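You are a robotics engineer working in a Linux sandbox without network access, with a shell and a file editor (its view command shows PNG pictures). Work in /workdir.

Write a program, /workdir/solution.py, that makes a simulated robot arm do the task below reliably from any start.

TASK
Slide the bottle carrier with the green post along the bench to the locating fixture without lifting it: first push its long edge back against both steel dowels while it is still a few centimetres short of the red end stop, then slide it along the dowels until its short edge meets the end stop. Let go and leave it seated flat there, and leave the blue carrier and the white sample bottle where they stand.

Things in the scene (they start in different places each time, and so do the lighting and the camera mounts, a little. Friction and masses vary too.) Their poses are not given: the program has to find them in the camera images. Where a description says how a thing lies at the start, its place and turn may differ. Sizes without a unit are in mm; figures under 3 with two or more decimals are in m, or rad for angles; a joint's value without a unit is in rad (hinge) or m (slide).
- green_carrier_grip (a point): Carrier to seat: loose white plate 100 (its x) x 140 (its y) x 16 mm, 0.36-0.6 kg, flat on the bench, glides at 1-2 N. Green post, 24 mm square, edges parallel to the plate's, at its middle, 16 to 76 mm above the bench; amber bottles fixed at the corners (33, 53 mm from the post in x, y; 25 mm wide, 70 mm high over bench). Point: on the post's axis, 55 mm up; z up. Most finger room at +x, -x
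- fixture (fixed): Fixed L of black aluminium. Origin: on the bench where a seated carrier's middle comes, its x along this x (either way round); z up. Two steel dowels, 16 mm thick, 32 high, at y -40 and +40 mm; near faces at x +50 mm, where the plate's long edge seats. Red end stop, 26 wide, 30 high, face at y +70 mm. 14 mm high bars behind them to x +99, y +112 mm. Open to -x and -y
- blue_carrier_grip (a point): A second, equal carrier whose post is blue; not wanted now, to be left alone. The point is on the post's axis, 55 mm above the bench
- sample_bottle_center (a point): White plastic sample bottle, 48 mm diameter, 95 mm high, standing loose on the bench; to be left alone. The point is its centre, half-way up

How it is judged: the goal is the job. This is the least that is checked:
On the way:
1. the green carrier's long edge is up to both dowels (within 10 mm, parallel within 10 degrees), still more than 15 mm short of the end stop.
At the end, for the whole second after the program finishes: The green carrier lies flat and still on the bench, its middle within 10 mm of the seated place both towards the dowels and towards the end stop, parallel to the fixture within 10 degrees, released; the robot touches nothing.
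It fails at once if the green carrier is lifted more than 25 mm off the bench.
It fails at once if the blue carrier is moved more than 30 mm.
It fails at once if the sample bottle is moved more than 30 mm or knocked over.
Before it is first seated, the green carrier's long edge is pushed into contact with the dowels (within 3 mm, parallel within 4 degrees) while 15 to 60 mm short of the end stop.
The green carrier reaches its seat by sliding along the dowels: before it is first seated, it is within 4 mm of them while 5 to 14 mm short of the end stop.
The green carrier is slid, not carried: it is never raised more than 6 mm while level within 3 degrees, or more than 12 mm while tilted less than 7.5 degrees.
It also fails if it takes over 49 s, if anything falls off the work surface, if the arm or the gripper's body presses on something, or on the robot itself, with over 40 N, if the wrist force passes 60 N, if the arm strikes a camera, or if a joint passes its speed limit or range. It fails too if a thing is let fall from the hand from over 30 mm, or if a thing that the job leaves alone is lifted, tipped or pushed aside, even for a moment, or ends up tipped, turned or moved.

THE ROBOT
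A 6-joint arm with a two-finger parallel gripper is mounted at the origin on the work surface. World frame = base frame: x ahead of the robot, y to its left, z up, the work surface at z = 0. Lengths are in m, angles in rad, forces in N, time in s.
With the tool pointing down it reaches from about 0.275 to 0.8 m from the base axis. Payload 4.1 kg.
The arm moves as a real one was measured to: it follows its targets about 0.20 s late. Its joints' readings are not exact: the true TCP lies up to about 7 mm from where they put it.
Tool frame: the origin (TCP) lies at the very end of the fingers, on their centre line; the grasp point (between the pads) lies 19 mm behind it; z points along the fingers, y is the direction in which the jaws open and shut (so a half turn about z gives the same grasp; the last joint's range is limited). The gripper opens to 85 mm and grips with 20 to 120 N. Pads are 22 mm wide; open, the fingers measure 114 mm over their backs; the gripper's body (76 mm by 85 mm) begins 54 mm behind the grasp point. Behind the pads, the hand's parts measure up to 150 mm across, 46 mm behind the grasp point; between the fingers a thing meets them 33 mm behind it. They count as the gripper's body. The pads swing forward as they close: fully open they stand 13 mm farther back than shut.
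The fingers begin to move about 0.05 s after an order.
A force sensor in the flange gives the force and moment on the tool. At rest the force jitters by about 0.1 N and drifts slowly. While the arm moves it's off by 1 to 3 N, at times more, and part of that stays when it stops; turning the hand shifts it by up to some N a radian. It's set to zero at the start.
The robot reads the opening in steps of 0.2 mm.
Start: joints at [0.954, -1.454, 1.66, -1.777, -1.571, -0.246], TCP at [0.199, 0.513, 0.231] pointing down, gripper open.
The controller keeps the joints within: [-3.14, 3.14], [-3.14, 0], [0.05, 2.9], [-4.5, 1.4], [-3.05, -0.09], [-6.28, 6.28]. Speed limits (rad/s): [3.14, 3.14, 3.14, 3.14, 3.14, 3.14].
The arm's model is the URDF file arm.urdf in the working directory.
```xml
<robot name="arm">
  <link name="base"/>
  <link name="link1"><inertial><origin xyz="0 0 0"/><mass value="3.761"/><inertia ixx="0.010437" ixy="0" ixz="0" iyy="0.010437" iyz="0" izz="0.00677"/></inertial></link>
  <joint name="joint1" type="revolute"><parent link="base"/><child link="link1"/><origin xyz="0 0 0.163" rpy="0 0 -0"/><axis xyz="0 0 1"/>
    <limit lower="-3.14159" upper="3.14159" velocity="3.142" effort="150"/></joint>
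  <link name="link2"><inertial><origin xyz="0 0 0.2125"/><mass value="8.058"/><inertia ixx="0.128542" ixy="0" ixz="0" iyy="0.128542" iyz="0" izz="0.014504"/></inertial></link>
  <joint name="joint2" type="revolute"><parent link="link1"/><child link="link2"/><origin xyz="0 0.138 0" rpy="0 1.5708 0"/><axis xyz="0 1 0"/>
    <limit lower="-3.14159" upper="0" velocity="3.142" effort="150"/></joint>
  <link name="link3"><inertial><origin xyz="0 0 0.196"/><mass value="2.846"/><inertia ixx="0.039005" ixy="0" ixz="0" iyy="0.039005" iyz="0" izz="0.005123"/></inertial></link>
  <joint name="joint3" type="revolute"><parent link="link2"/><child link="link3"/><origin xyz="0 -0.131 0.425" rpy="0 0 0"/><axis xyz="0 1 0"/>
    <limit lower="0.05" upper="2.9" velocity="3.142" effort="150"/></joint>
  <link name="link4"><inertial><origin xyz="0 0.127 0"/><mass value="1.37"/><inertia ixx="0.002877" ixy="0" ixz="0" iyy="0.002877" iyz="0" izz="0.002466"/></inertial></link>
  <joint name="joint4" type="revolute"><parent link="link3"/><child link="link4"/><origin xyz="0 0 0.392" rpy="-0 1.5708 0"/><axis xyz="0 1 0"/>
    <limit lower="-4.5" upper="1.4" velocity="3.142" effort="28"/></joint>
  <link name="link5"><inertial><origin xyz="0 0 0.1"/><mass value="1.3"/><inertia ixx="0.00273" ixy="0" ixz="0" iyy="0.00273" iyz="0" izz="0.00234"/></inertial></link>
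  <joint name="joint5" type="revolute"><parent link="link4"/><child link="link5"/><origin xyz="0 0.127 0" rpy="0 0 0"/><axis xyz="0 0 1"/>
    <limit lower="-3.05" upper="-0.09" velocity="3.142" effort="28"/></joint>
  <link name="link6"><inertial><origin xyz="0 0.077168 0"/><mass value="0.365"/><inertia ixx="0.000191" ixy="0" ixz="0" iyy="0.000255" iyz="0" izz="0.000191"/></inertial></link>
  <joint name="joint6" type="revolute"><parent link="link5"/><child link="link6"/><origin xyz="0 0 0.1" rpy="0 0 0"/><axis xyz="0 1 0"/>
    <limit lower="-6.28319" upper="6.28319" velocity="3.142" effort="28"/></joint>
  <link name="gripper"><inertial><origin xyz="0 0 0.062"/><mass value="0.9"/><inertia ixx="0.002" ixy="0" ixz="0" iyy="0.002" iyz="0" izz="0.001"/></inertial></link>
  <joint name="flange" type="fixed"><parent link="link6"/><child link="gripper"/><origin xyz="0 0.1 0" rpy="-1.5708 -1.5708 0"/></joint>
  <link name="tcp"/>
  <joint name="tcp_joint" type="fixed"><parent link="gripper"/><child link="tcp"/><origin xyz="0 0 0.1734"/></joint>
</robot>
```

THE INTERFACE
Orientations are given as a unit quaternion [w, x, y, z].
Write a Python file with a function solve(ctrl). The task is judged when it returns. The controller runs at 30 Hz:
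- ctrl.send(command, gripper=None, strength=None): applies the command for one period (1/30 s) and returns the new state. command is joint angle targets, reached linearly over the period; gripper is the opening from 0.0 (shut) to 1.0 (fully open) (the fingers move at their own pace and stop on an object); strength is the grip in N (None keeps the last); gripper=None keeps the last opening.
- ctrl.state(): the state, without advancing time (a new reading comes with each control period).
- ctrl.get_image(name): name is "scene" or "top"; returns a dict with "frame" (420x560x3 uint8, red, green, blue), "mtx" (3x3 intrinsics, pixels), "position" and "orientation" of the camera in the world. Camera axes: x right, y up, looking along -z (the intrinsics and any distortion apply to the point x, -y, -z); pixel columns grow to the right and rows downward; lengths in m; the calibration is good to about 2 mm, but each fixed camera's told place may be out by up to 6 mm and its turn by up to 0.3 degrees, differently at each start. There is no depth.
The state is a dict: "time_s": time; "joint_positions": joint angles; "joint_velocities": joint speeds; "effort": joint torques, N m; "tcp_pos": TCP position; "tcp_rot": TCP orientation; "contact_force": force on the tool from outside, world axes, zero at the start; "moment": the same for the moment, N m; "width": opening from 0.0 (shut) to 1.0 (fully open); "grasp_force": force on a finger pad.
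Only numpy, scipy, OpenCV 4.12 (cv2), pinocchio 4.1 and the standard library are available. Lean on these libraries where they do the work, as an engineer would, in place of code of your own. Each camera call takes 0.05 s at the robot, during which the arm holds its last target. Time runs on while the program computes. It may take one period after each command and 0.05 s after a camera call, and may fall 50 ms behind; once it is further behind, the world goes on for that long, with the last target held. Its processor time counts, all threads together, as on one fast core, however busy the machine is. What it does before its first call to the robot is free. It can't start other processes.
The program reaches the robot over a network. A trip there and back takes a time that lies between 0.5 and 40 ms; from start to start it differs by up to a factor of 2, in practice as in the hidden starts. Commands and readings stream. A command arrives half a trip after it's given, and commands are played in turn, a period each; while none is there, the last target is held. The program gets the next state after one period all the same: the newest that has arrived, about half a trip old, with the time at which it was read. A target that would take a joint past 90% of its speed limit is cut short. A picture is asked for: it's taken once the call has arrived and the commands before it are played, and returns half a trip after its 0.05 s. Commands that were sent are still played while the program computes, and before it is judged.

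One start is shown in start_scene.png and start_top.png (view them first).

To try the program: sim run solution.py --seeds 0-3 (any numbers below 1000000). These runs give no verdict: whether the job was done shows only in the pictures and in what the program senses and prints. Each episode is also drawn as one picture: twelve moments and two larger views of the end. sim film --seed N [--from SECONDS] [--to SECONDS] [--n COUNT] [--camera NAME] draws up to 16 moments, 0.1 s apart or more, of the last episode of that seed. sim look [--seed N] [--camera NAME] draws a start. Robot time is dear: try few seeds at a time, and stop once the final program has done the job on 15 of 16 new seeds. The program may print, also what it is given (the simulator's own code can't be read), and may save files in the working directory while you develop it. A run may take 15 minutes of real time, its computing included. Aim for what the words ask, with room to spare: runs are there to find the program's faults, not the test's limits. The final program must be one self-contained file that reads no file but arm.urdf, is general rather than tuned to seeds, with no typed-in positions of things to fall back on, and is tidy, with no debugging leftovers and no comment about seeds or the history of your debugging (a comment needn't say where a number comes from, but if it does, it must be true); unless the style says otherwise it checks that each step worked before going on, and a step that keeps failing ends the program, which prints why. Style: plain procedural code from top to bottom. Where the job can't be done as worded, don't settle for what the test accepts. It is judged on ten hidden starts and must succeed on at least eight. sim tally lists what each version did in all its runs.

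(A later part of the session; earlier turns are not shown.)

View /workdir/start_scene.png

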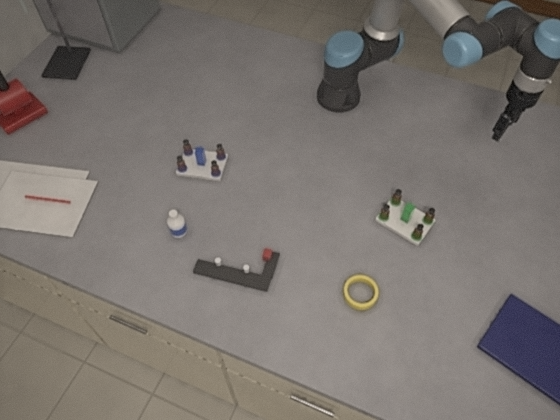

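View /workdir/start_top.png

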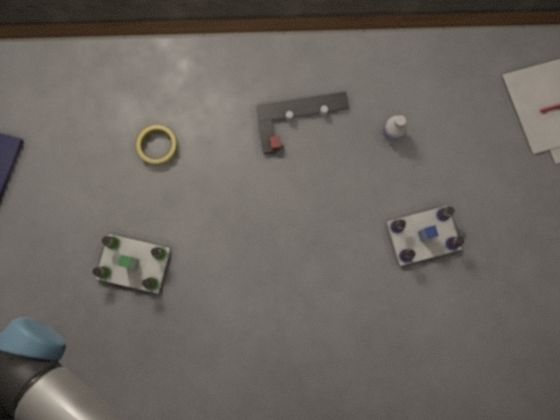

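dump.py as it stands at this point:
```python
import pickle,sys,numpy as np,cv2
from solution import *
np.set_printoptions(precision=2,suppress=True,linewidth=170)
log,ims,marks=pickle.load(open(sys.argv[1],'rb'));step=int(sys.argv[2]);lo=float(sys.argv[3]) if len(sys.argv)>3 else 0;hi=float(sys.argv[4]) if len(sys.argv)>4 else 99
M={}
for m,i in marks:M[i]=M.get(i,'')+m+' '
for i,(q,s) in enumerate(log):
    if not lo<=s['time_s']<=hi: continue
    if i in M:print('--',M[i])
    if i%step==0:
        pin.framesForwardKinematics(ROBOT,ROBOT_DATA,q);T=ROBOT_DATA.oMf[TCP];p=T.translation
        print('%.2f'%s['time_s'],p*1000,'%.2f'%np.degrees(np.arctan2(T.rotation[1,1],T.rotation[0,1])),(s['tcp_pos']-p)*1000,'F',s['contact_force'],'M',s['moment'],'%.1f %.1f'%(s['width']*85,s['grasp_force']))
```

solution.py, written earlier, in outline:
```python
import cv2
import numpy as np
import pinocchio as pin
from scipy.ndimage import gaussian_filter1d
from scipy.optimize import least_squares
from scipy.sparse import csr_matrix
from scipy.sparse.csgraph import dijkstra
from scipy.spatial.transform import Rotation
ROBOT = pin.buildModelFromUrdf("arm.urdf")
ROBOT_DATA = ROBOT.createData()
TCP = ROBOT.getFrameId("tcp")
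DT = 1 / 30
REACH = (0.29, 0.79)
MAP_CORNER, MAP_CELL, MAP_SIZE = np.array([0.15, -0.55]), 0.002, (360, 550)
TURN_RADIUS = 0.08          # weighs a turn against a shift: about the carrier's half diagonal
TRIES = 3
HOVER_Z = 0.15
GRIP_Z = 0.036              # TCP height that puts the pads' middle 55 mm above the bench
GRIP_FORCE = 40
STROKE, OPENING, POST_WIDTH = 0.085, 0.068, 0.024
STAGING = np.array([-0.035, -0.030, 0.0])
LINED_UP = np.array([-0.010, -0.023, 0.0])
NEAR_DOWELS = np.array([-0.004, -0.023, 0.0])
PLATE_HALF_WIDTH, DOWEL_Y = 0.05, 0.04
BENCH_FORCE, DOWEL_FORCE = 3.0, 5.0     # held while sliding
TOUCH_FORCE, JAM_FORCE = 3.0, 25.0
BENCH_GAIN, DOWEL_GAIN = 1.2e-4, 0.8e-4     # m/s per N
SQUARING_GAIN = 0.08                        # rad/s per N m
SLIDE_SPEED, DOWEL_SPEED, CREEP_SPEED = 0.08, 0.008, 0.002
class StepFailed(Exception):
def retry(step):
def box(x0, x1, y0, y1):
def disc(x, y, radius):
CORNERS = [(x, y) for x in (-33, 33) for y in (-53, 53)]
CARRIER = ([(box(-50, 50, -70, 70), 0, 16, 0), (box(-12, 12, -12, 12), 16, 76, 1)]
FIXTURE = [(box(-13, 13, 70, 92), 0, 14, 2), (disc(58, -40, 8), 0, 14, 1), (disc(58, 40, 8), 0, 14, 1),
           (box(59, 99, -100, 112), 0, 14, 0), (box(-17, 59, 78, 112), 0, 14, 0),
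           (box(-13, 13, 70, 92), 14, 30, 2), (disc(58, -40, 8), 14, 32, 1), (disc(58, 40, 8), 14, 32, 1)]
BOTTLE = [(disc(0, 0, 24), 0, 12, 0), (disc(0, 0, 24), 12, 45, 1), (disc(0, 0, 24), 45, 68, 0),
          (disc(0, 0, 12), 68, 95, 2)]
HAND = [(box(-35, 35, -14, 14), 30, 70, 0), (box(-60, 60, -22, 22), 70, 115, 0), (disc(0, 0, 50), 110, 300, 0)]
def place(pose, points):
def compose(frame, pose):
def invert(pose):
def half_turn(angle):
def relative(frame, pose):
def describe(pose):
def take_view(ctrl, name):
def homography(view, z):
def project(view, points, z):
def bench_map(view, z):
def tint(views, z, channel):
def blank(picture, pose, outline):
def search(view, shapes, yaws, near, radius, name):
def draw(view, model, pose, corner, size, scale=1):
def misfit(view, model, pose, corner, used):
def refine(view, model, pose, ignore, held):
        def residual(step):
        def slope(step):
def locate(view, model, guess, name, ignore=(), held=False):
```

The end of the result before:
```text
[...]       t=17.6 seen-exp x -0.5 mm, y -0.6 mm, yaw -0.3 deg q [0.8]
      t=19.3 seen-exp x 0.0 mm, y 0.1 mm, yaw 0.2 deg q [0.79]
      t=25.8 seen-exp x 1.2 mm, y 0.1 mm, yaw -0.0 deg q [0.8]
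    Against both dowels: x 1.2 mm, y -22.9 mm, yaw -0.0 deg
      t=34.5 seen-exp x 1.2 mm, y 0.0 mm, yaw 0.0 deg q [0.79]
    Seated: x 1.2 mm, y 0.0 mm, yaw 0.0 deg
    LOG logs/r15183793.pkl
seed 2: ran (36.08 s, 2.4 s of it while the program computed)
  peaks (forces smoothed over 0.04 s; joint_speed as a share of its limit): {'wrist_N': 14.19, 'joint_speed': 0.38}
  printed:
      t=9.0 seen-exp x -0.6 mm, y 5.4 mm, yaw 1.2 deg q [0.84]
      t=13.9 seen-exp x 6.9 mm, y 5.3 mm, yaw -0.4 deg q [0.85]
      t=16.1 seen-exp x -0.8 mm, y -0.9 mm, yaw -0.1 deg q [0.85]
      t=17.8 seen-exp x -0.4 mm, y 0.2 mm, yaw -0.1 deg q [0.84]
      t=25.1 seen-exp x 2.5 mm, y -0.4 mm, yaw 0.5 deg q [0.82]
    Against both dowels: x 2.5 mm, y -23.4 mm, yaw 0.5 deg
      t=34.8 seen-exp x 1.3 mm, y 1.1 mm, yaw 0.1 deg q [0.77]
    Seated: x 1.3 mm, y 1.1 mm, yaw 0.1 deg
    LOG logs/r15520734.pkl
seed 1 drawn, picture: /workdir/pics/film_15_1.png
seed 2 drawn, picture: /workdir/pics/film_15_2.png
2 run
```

```bash
cd /workdir; python dump.py logs/r15520734.pkl 5 18 33; cat > shots.py <<'E'
import pickle,cv2,numpy as np,sys
from solution import *
L=[]
for f in sys.argv[1:]:
  log,ims,marks=pickle.load(open(f,'rb'))
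  for k in range(6,len(ims),3):
    class C:
        it=iter(ims[k:k+3])
        def get_image(s,n): return next(s.it)[2]
    v=take_view(C(),'scene');st=log[ims[k][1]-1][1];p=st['tcp_pos']
    c=project(v,p[None,:2],.04)[0];im=cv2.resize(cv2.getRectSubPix(v['image'],(100,100),tuple(c)),None,fx=5,fy=5,interpolation=cv2.INTER_CUBIC)[...,::-1]*1.4
    im=np.uint8(im.clip(0,255)).copy()
    for z in (0,.02,.04,.07,.1): cv2.circle(im,np.int32((project(v,p[None,:2],p[2]+z)[0]-c)*5+250),2,(0,0,255),-1)
    L.append(im)
while len(L)%3:L.append(L[0]*0)
cv2.imwrite('/workdir/v.png',np.vstack([np.hstack(L[i:i+3]) for i in range(0,len(L),3)]))
E
python shots.py logs/r15183793.pkl logs/r15520734.pkl
```

View /workdir/v.png

```text
18.06 [692.8    1.85  36.88] 169.98 [-0.86  0.12  0.47] F [-5.95  1.03  4.48] M [-0.03  0.26 -0.01] 23.4 40.0
18.23 [695.23   1.38  36.9 ] 170.01 [-2.29  0.47  0.45] F [-5.42  1.26  4.85] M [0.09 0.27 0.  ] 23.4 40.0
18.39 [697.27   0.99  36.93] 170.03 [-2.27  0.49  0.45] F [-5.6   1.82  4.47] M [0.08 0.24 0.01] 23.4 40.0
18.56 [697.83   0.88  36.95] 170.04 [-0.92  0.23  0.44] F [-5.55  1.57  4.31] M [ 0.08  0.23 -0.  ] 23.4 40.0
18.73 [697.84   0.88  36.97] 170.04 [-0.05  0.06  0.44] F [-5.34  1.63  4.78] M [ 0.08  0.25 -0.01] 23.4 39.9
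18.89 [697.84   0.88  36.99] 170.04 [0.14 0.02 0.43] F [-5.64  1.66  4.68] M [0.1  0.24 0.  ] 23.4 39.9
-- push_against_dowels 
19.06 [697.84   0.88  37.  ] 170.04 [0.18 0.01 0.43] F [-5.65  1.78  4.37] M [ 0.08  0.25 -0.  ] 23.4 39.9
19.23 [697.84   0.88  37.  ] 170.04 [0.18 0.01 0.43] F [-5.58  1.75  4.33] M [0.08 0.24 0.01] 23.4 39.9
19.39 [698.03   0.85  37.01] 170.04 [-0.01  0.04  0.42] F [-5.56  1.8   4.55] M [ 0.08  0.29 -0.01] 23.4 39.9
19.56 [698.36   0.79  37.03] 170.04 [-0.17  0.07  0.42] F [-5.53  1.78  3.82] M [ 0.08  0.23 -0.  ] 23.4 39.9
19.73 [698.69   0.74  37.03] 170.04 [-0.21  0.07  0.41] F [-5.54  1.28  4.04] M [0.08 0.23 0.01] 23.4 39.9
19.89 [699.02   0.68  37.05] 170.04 [-0.22  0.07  0.4 ] F [-5.71  1.46  3.63] M [0.07 0.22 0.  ] 23.4 39.9
20.06 [699.35   0.63  37.05] 170.04 [-0.22  0.07  0.4 ] F [-5.42  1.62  3.82] M [0.06 0.22 0.  ] 23.4 39.9
20.23 [699.68   0.57  37.06] 170.04 [-0.23  0.07  0.4 ] F [-5.32  1.97  3.44] M [0.08 0.22 0.  ] 23.4 39.9
20.39 [700.01   0.52  37.06] 170.04 [-0.23  0.07  0.4 ] F [-5.64  1.7   3.48] M [0.06 0.22 0.02] 23.4 39.9
20.56 [700.33   0.46  37.06] 170.04 [-0.23  0.07  0.4 ] F [-5.16  1.51  3.83] M [0.09 0.23 0.01] 23.4 39.9
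20.73 [700.66   0.41  37.06] 170.04 [-0.23  0.07  0.4 ] F [-5.13  1.58  3.38] M [ 0.08  0.22 -0.  ] 23.4 39.9
20.89 [700.99   0.35  37.06] 170.04 [-0.23  0.08  0.4 ] F [-5.57  1.37  3.63] M [0.07 0.22 0.01] 23.4 39.9
21.06 [701.32   0.3   37.07] 170.04 [-0.23  0.08  0.4 ] F [-5.24  1.82  3.63] M [0.07 0.22 0.01] 23.4 39.9
21.23 [701.65   0.24  37.07] 170.04 [-0.23  0.08  0.41] F [-5.76  1.32  3.79] M [ 0.07  0.23 -0.  ] 23.4 39.9
21.39 [701.98   0.19  37.07] 170.04 [-0.23  0.08  0.4 ] F [-5.57  1.52  3.64] M [0.08 0.22 0.  ] 23.4 39.9
21.56 [702.31   0.13  37.08] 170.04 [-0.23  0.08  0.4 ] F [-5.61  1.5   3.62] M [0.07 0.22 0.01] 23.4 39.9
21.73 [702.64   0.08  37.08] 170.04 [-0.23  0.08  0.4 ] F [-5.12  1.54  3.56] M [0.07 0.23 0.01] 23.4 39.9
21.89 [702.96   0.02  37.09] 170.04 [-0.23  0.08  0.4 ] F [-4.97  1.41  4.15] M [0.08 0.22 0.01] 23.4 39.9
22.06 [703.29  -0.03  37.1 ] 170.04 [-0.24  0.08  0.39] F [-4.96  1.04  3.36] M [0.08 0.23 0.  ] 23.4 39.9
22.23 [703.62  -0.09  37.1 ] 170.04 [-0.24  0.08  0.39] F [-4.88  1.23  3.79] M [0.07 0.22 0.01] 23.4 39.9
22.39 [703.95  -0.14  37.11] 170.04 [-0.28  0.09  0.39] F [-6.62  1.36  5.18] M [ 0.12  0.65 -0.01] 23.4 40.0
22.56 [704.16  -0.18  37.16] 170.01 [-0.35  0.11  0.38] F [-10.63   1.64   7.3 ] M [ 0.25  1.64 -0.02] 23.4 40.3
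22.73 [704.15  -0.18  37.24] 169.89 [-0.27  0.12  0.33] F [-12.18   2.06   7.97] M [ 0.32  2.01 -0.01] 23.4 40.4
22.89 [704.14  -0.17  37.32] 169.78 [-0.22  0.17  0.26] F [-11.32   1.83   6.99] M [0.4  1.82 0.01] 23.4 40.2
23.06 [704.13  -0.17  37.38] 169.70 [-0.19  0.22  0.22] F [-10.4    2.39   6.07] M [0.48 1.58 0.02] 23.4 40.1
23.23 [704.13  -0.17  37.43] 169.65 [-0.17  0.27  0.19] F [-9.25  3.02  5.42] M [0.53 1.33 0.06] 23.4 40.0
23.39 [704.14  -0.17  37.46] 169.63 [-0.17  0.3   0.16] F [-8.73  3.25  4.55] M [0.56 1.22 0.07] 23.4 39.9
23.56 [704.16  -0.18  37.48] 169.62 [-0.19  0.33  0.15] F [-8.6   2.78  4.46] M [0.58 1.17 0.08] 23.4 39.9
23.73 [704.18  -0.18  37.49] 169.62 [-0.2   0.33  0.14] F [-9.16  3.02  4.14] M [0.58 1.18 0.08] 23.4 39.9
23.89 [704.19  -0.18  37.51] 169.61 [-0.21  0.33  0.13] F [-8.81  3.05  4.42] M [0.59 1.19 0.08] 23.4 39.9
24.06 [704.21  -0.19  37.53] 169.60 [-0.22  0.33  0.12] F [-8.95  3.03  4.49] M [0.6  1.22 0.09] 23.4 39.8
24.23 [704.23  -0.19  37.54] 169.60 [-0.23  0.34  0.1 ] F [-8.97  3.11  4.3 ] M [0.6  1.23 0.09] 23.4 39.8
24.39 [704.25  -0.19  37.56] 169.60 [-0.24  0.35  0.09] F [-8.92  3.14  4.04] M [0.61 1.26 0.08] 23.4 39.8
24.56 [704.26  -0.19  37.57] 169.60 [-0.25  0.35  0.08] F [-8.8   3.41  4.4 ] M [0.6  1.28 0.08] 23.4 39.8
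24.73 [704.28  -0.2   37.59] 169.59 [-0.26  0.35  0.07] F [-9.18  3.44  4.3 ] M [0.62 1.32 0.08] 23.4 39.8
-- measure_carrier slide_to_end_stop 
25.19 [704.47   0.85  37.61] 169.59 [-0.44 -0.65  0.06] F [-9.56  2.44  4.04] M [0.43 1.4  0.06] 23.4 39.8
25.36 [704.7    2.17  37.62] 169.59 [-0.61 -1.7   0.06] F [-11.58  -2.11   4.47] M [-0.62  1.87 -0.01] 23.4 39.9
25.52 [704.91   3.48  37.65] 169.59 [-0.64 -1.94  0.06] F [-11.34  -2.11   5.11] M [-0.59  1.88 -0.  ] 23.4 39.9
25.69 [705.13   4.8   37.67] 169.59 [-0.64 -1.95  0.03] F [-11.04  -2.42   4.69] M [-0.57  1.83 -0.01] 23.4 39.9
25.86 [705.35   6.11  37.69] 169.59 [-0.65 -1.94  0.02] F [-10.5   -2.26   3.9 ] M [-0.56  1.79 -0.01] 23.4 39.9
26.02 [705.59   7.42  37.7 ] 169.59 [-0.66 -1.93  0.01] F [-10.28  -2.02   4.1 ] M [-0.56  1.77 -0.02] 23.4 39.8
26.19 [705.82   8.74  37.71] 169.59 [-0.67 -1.93  0.01] F [-10.41  -2.47   4.07] M [-0.54  1.79 -0.03] 23.4 39.8
26.36 [706.04  10.05  37.72] 169.59 [-0.67 -1.93  0.  ] F [-10.64  -2.12   3.81] M [-0.55  1.81 -0.02] 23.4 39.8
26.52 [706.27  11.37  37.72] 169.59 [-0.67 -1.93  0.  ] F [-10.83  -2.42   3.7 ] M [-0.54  1.82 -0.02] 23.4 39.8
26.69 [706.49  12.68  37.73] 169.59 [-0.67 -1.93  0.01] F [-10.96  -2.63   4.02] M [-0.55  1.82 -0.03] 23.4 39.8
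26.86 [706.71  14.    37.74] 169.59 [-0.68 -1.93  0.  ] F [-11.52  -2.72   4.28] M [-0.54  1.85 -0.03] 23.4 39.9
27.02 [706.93  15.31  37.75] 169.59 [-0.68 -1.93 -0.01] F [-10.99  -2.57   3.63] M [-0.54  1.84 -0.03] 23.4 39.8
27.19 [707.15  16.63  37.76] 169.59 [-0.68 -1.93 -0.01] F [-10.64  -2.35   3.42] M [-0.53  1.83 -0.04] 23.4 39.8
27.36 [707.38  17.94  37.76] 169.59 [-0.68 -1.92 -0.  ] F [-11.    -1.76   3.39] M [-0.54  1.84 -0.04] 23.4 39.8
27.52 [707.44  18.27  37.76] 169.59 [-0.54 -1.07 -0.01] F [-10.96  -2.74   3.72] M [-0.51  1.84 -0.04] 23.4 39.8
27.69 [707.5   18.6   37.77] 169.59 [-0.49 -0.79 -0.01] F [-10.99  -2.17   4.  ] M [-0.52  1.83 -0.05] 23.4 39.8
27.86 [707.55  18.92  37.78] 169.59 [-0.49 -0.73 -0.02] F [-10.55  -2.01   3.78] M [-0.53  1.85 -0.06] 23.4 39.8
28.02 [707.62  19.25  37.79] 169.59 [-0.49 -0.72 -0.03] F [-10.7   -1.98   3.93] M [-0.51  1.85 -0.05] 23.4 39.8
28.19 [707.67  19.58  37.79] 169.59 [-0.5  -0.71 -0.02] F [-10.43  -2.1    3.74] M [-0.53  1.85 -0.06] 23.4 39.8
28.36 [707.74  19.91  37.8 ] 169.59 [-0.5  -0.71 -0.03] F [-11.02  -1.97   3.69] M [-0.51  1.88 -0.05] 23.4 39.8
28.52 [707.8   20.24  37.8 ] 169.59 [-0.5  -0.72 -0.03] F [-10.81  -2.27   3.95] M [-0.51  1.88 -0.04] 23.4 39.8
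28.69 [707.86  20.56  37.81] 169.59 [-0.51 -0.71 -0.03] F [-10.56  -2.17   3.77] M [-0.51  1.88 -0.06] 23.4 39.8
28.86 [707.92  20.89  37.82] 169.59 [-0.52 -0.71 -0.04] F [-10.47  -2.25   3.96] M [-0.51  1.9  -0.05] 23.4 39.8
29.02 [707.98  21.22  37.82] 169.59 [-0.52 -0.71 -0.05] F [-10.88  -2.1    3.76] M [-0.52  1.93 -0.06] 23.4 39.8
29.19 [708.05  21.55  37.83] 169.59 [-0.53 -0.71 -0.05] F [-10.83  -2.54   3.94] M [-0.51  1.93 -0.06] 23.4 39.8
29.36 [708.1   21.87  37.84] 169.59 [-0.53 -0.71 -0.05] F [-11.03  -2.18   3.7 ] M [-0.51  1.94 -0.05] 23.4 39.8
29.52 [708.16  22.2   37.84] 169.59 [-0.53 -0.71 -0.05] F [-11.31  -2.34   3.9 ] M [-0.51  1.93 -0.06] 23.4 39.8
29.69 [708.22  22.53  37.85] 169.59 [-0.53 -0.71 -0.06] F [-11.22  -2.19   3.75] M [-0.51  1.94 -0.05] 23.4 39.8
29.86 [708.27  22.86  37.86] 169.59 [-0.53 -0.7  -0.07] F [-11.22  -2.4    3.47] M [-0.51  1.93 -0.05] 23.4 39.8
30.02 [708.33  23.19  37.86] 169.59 [-0.53 -0.7  -0.07] F [-11.48  -2.62   3.46] M [-0.5   1.93 -0.06] 23.4 39.8
30.19 [708.38  23.52  37.86] 169.59 [-0.53 -0.69 -0.07] F [-11.44  -2.29   3.47] M [-0.49  1.91 -0.06] 23.4 39.8
30.36 [708.44  23.85  37.87] 169.59 [-0.53 -0.69 -0.07] F [-11.31  -2.12   3.65] M [-0.5   1.91 -0.06] 23.4 39.8
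30.52 [708.49  24.17  37.87] 169.59 [-0.53 -0.69 -0.07] F [-11.59  -1.95   3.2 ] M [-0.49  1.9  -0.07] 23.4 39.8
30.69 [708.55  24.5   37.87] 169.59 [-0.53 -0.69 -0.07] F [-11.29  -2.18   3.4 ] M [-0.49  1.89 -0.06] 23.4 39.8
30.86 [708.61  24.83  37.87] 169.59 [-0.53 -0.7  -0.07] F [-11.34  -2.12   3.59] M [-0.5   1.91 -0.07] 23.4 39.8
31.02 [708.66  25.16  37.87] 169.59 [-0.52 -0.7  -0.06] F [-11.27  -2.6    3.44] M [-0.5   1.91 -0.05] 23.4 39.8
31.19 [708.72  25.49  37.86] 169.59 [-0.53 -0.71 -0.06] F [-11.6   -2.84   3.89] M [-0.67  1.94 -0.06] 23.4 39.8
31.36 [708.77  25.82  37.87] 169.59 [-0.56 -0.98 -0.05] F [-12.14  -5.05   4.18] M [-1.12  2.21 -0.01] 23.4 39.9
-- let_go 
31.52 [708.8   26.02  37.88] 169.59 [-0.58 -1.11 -0.04] F [-12.75  -6.48   4.71] M [-1.6   2.44  0.03] 23.4 40.0
31.69 [708.8   26.02  37.88] 169.59 [-0.56 -1.09 -0.02] F [-13.48  -7.55   4.82] M [-1.82  2.55  0.04] 23.4 40.0
31.86 [708.8   26.02  37.88] 169.59 [-0.56 -1.08 -0.02] F [-13.44  -7.61   4.97] M [-1.85  2.58  0.05] 23.4 40.0
32.02 [708.8   26.02  37.88] 169.59 [-0.27 -0.22 -0.23] F [-3.19  1.14 -0.33] M [ 0.   -0.04  0.01] 26.4 0.0
32.19 [708.8   26.02  37.88] 169.59 [ 0.   -0.01  0.  ] F [-2.72  0.69 -0.43] M [-0.02 -0.02  0.  ] 35.5 0.0
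32.36 [708.8   26.02  37.88] 169.59 [ 0. -0.  0.] F [-3.11  0.49 -0.24] M [-0.02 -0.02  0.  ] 47.5 0.0
32.52 [708.8   26.02  37.88] 169.59 [ 0. -0.  0.] F [-3.07  0.88  0.04] M [-0.02 -0.03  0.01] 53.8 0.0
32.69 [708.8   26.02  37.88] 169.59 [ 0. -0.  0.] F [-2.94  0.68 -0.44] M [-0.03 -0.03 -0.  ] 54.4 0.0
32.86 [708.8   26.02  37.88] 169.59 [ 0. -0.  0.] F [-3.21  0.58 -0.17] M [-0.02 -0.03 -0.  ] 54.4 0.0
```

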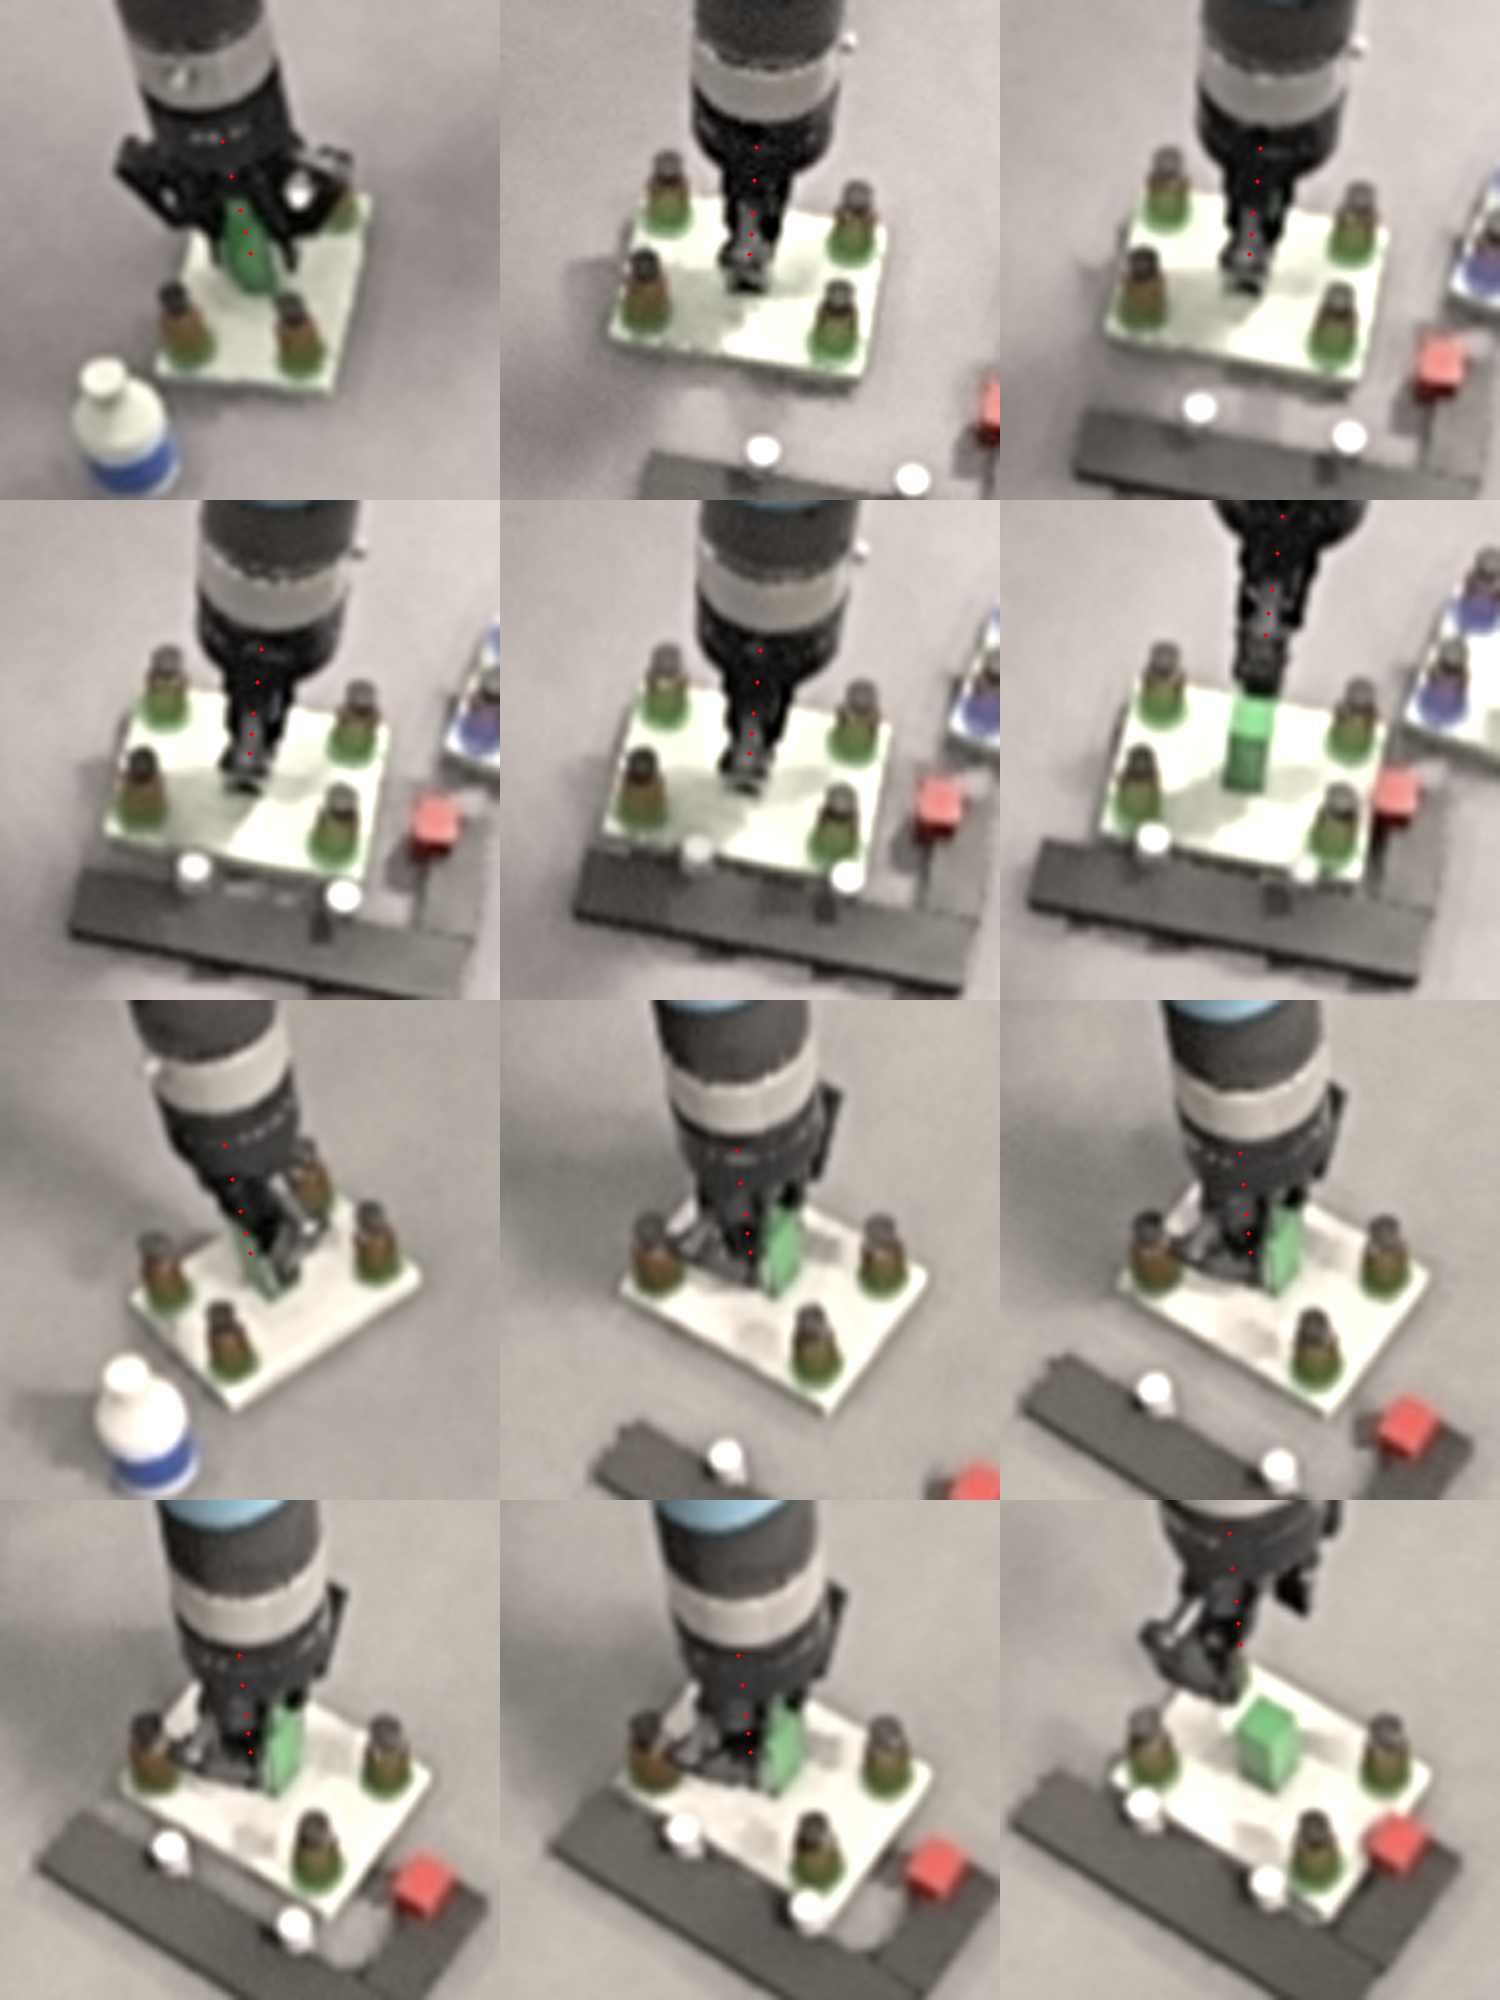

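```bash
cd /workdir; cat > replay.py <<'E'
import pickle,cv2,numpy as np,sys
import solution as S
from solution import *
log,ims,marks=pickle.load(open(sys.argv[1],'rb'))
class C:
    it=iter(ims)
    def get_image(s,n): return next(s.it)[2]
b=survey(C());print({k:describe(b[k]) for k in('green','scene_green','fixture','scene_fixture')})
L=[]
def show(v,pose,held):
    c=project(v,pose[None,:2],.04)[0].astype(int)-50
    im=np.uint8((cv2.resize(v['image'][c[1]:c[1]+100,c[0]:c[0]+100],None,fx=7,fy=7,interpolation=cv2.INTER_CUBIC)[...,::-1]*1.3).clip(0,255)).copy()
    for m,p,col in [(CARRIER,pose,(0,0,255))]+[(HAND,pose,(255,255,0))]*held+[(m,p,(0,255,255)) for m,p in b['scene_things']]:
        l=draw(v,m,p,c,(100,100),7);im[cv2.morphologyEx(l,cv2.MORPH_GRADIENT,np.ones((2,2)))>0]=col
    L.append(im)
C.it=iter(ims[3:]);show(take_view(C(),'scene'),b['scene_green'],0)
v=take_view(C(),'scene');print('tcp',log[ims[6][1]-1][1]['tcp_pos'])
for d in ((0,0),(0,.01),(0,-.01)):
    p,q=refine(v,CARRIER,b['scene_green']+np.r_[d,0],b['scene_things'],True);print(describe(p),q)
show(v,p,1)
cv2.imwrite('v.png',np.hstack(L))
E
python replay.py logs/r15183793.pkl; python dump.py logs/r15183793.pkl 3 6.5 10
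```

View /workdir/v.png

```text
{'green': 'x 512.8 mm, y -276.8 mm, yaw 105.9 deg', 'scene_green': 'x 525.3 mm, y -281.7 mm, yaw 106.1 deg', 'fixture': 'x 539.4 mm, y 158.1 mm, yaw 10.1 deg', 'scene_fixture': 'x 548.6 mm, y 151.3 mm, yaw 10.4 deg'}
tcp [ 0.51805248 -0.27899651  0.03638707]
x 521.6 mm, y -268.5 mm, yaw 105.6 deg 0.8669179648231604
x 521.8 mm, y -268.5 mm, yaw 105.7 deg 0.8680670553042118
x 556.5 mm, y -312.8 mm, yaw 131.8 deg 0.5732862382715542
6.53 [ 517.83 -278.76   37.64] -74.02 [ 0.04 -0.05  7.7 ] F [-3.42 -0.36 -0.08] M [-0.03  0.02 -0.01] 67.9 0.0
6.63 [ 517.83 -278.76   36.41] -74.02 [-0.02  0.01  4.76] F [-3.21 -0.4   0.14] M [-0.02  0.02 -0.01] 67.9 0.0
6.73 [ 517.83 -278.76   36.03] -74.02 [-0.03  0.02  2.5 ] F [-3.94 -0.81  0.42] M [-0.04  0.03  0.  ] 67.9 0.0
6.83 [ 517.83 -278.76   36.  ] -74.02 [-0.03  0.02  1.08] F [-3.62 -0.37 -0.04] M [-0.01  0.03 -0.01] 67.9 0.0
6.93 [ 517.83 -278.76   36.  ] -74.02 [-0.02  0.01  0.41] F [-3.65 -0.11  0.02] M [-0.03  0.02 -0.01] 67.9 0.0
7.03 [ 517.83 -278.76   36.  ] -74.02 [-0.01  0.    0.16] F [-3.02 -0.31  0.19] M [-0.03  0.03 -0.01] 67.9 0.0
7.13 [ 517.83 -278.76   36.  ] -74.02 [-0.    0.    0.06] F [-3.4  -0.33  0.61] M [-0.02  0.02 -0.  ] 67.9 0.0
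7.23 [ 517.83 -278.76   36.  ] -74.02 [0.   0.   0.02] F [-3.27 -0.59  0.37] M [-0.03  0.03 -0.  ] 67.9 0.0
7.33 [ 517.83 -278.76   36.  ] -74.02 [ 0.   -0.01  0.02] F [-3.37 -0.31  0.18] M [-0.02  0.03 -0.01] 67.9 0.0
7.43 [ 517.83 -278.76   36.  ] -74.02 [0.   0.   0.01] F [-3.03 -0.28  0.69] M [-0.02  0.02 -0.02] 67.8 0.0
7.53 [ 517.83 -278.76   36.  ] -74.02 [-0.   -0.    0.01] F [-3.37 -0.44 -0.22] M [-0.03  0.01 -0.02] 65.9 0.0
7.63 [ 517.83 -278.76   36.  ] -74.02 [ 0.   -0.    0.01] F [-3.29 -0.13  0.26] M [-0.03  0.03 -0.01] 61.6 0.0
7.73 [ 517.83 -278.76   36.  ] -74.02 [ 0.  0. -0.] F [-3.33 -0.23  0.37] M [-0.01  0.02 -0.  ] 53.9 0.0
7.83 [ 517.83 -278.76   36.  ] -74.02 [ 0.1  -0.19  0.16] F [-3.58 -0.55  0.55] M [-0.14 -0.01 -0.03] 43.6 0.4
7.93 [ 517.83 -278.76   36.  ] -74.02 [ 0.1  -0.19  0.18] F [-3.   -0.29  0.43] M [-0.03 -0.02 -0.01] 32.2 0.1
8.03 [ 517.83 -278.76   36.  ] -74.02 [ 0.24 -0.29  0.43] F [-2.87 -0.23  2.74] M [-0.02 -0.1  -0.03] 23.4 39.4
8.13 [ 517.83 -278.76   36.  ] -74.02 [ 0.22 -0.24  0.39] F [-3.59 -0.24  3.84] M [-0.32  0.01 -0.02] 23.4 39.8
8.23 [ 517.83 -278.76   36.  ] -74.02 [ 0.21 -0.23  0.38] F [-3.37 -0.2   3.77] M [-0.31 -0.02 -0.03] 23.4 39.8
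8.33 [ 517.83 -278.76   36.  ] -74.02 [ 0.22 -0.24  0.38] F [-3.44 -0.42  4.01] M [-0.31  0.   -0.01] 23.4 39.8
8.43 [ 517.83 -278.76   36.  ] -74.02 [ 0.21 -0.23  0.38] F [-3.42 -0.03  3.89] M [-0.31 -0.01 -0.02] 23.4 39.8
8.53 [ 517.83 -278.76   36.  ] -74.02 [ 0.22 -0.24  0.38] F [-3.54 -0.52  4.24] M [-0.31  0.   -0.03] 23.4 39.8
8.63 [ 517.83 -278.76   36.  ] -74.02 [ 0.22 -0.24  0.39] F [-3.77 -0.37  4.23] M [-0.3   0.   -0.02] 23.4 39.8
-- measure_carrier drag_along 
9.09 [ 517.82 -278.75   36.01] -74.02 [ 0.22 -0.24  0.37] F [-3.67 -0.39  4.  ] M [-0.31  0.01 -0.02] 23.4 39.8
9.19 [ 517.76 -278.71   36.01] -73.98 [ 0.29 -0.28  0.37] F [-3.43 -0.44  3.9 ] M [-0.33 -0.05 -0.03] 23.4 39.8
9.29 [ 517.58 -278.6    36.02] -73.87 [ 0.45 -0.39  0.37] F [-3.31 -0.2   3.39] M [-0.42 -0.14 -0.04] 23.4 39.7
9.39 [ 517.24 -278.38   36.02] -73.66 [ 0.7  -0.58  0.37] F [-2.83 -1.13  2.77] M [-0.54 -0.21 -0.02] 23.4 39.7
9.49 [ 516.68 -278.02   36.01] -73.32 [ 1.05 -0.83  0.37] F [-2.73 -1.25  2.53] M [-0.6  -0.22 -0.01] 23.4 39.7
9.59 [ 515.85 -277.5    36.  ] -72.82 [ 1.5  -1.13  0.37] F [-2.69 -1.35  2.83] M [-0.61 -0.21  0.  ] 23.4 39.7
9.69 [ 514.7  -276.77   35.99] -72.12 [ 2.06 -1.49  0.38] F [-2.16 -1.24  2.82] M [-0.63 -0.2  -0.  ] 23.4 39.7
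9.79 [ 513.2  -275.82   35.99] -71.21 [ 2.7  -1.9   0.37] F [-2.91 -1.87  2.95] M [-0.63 -0.2  -0.01] 23.4 39.7
9.89 [ 511.43 -274.52   35.98] -70.01 [ 3.3  -2.46  0.37] F [-2.54 -1.79  2.33] M [-0.62 -0.18 -0.02] 23.4 39.7
9.99 [ 509.3  -272.9    35.97] -68.52 [ 3.93 -3.06  0.35] F [-3.09 -1.86  1.63] M [-0.63 -0.15 -0.01] 23.4 39.7
```

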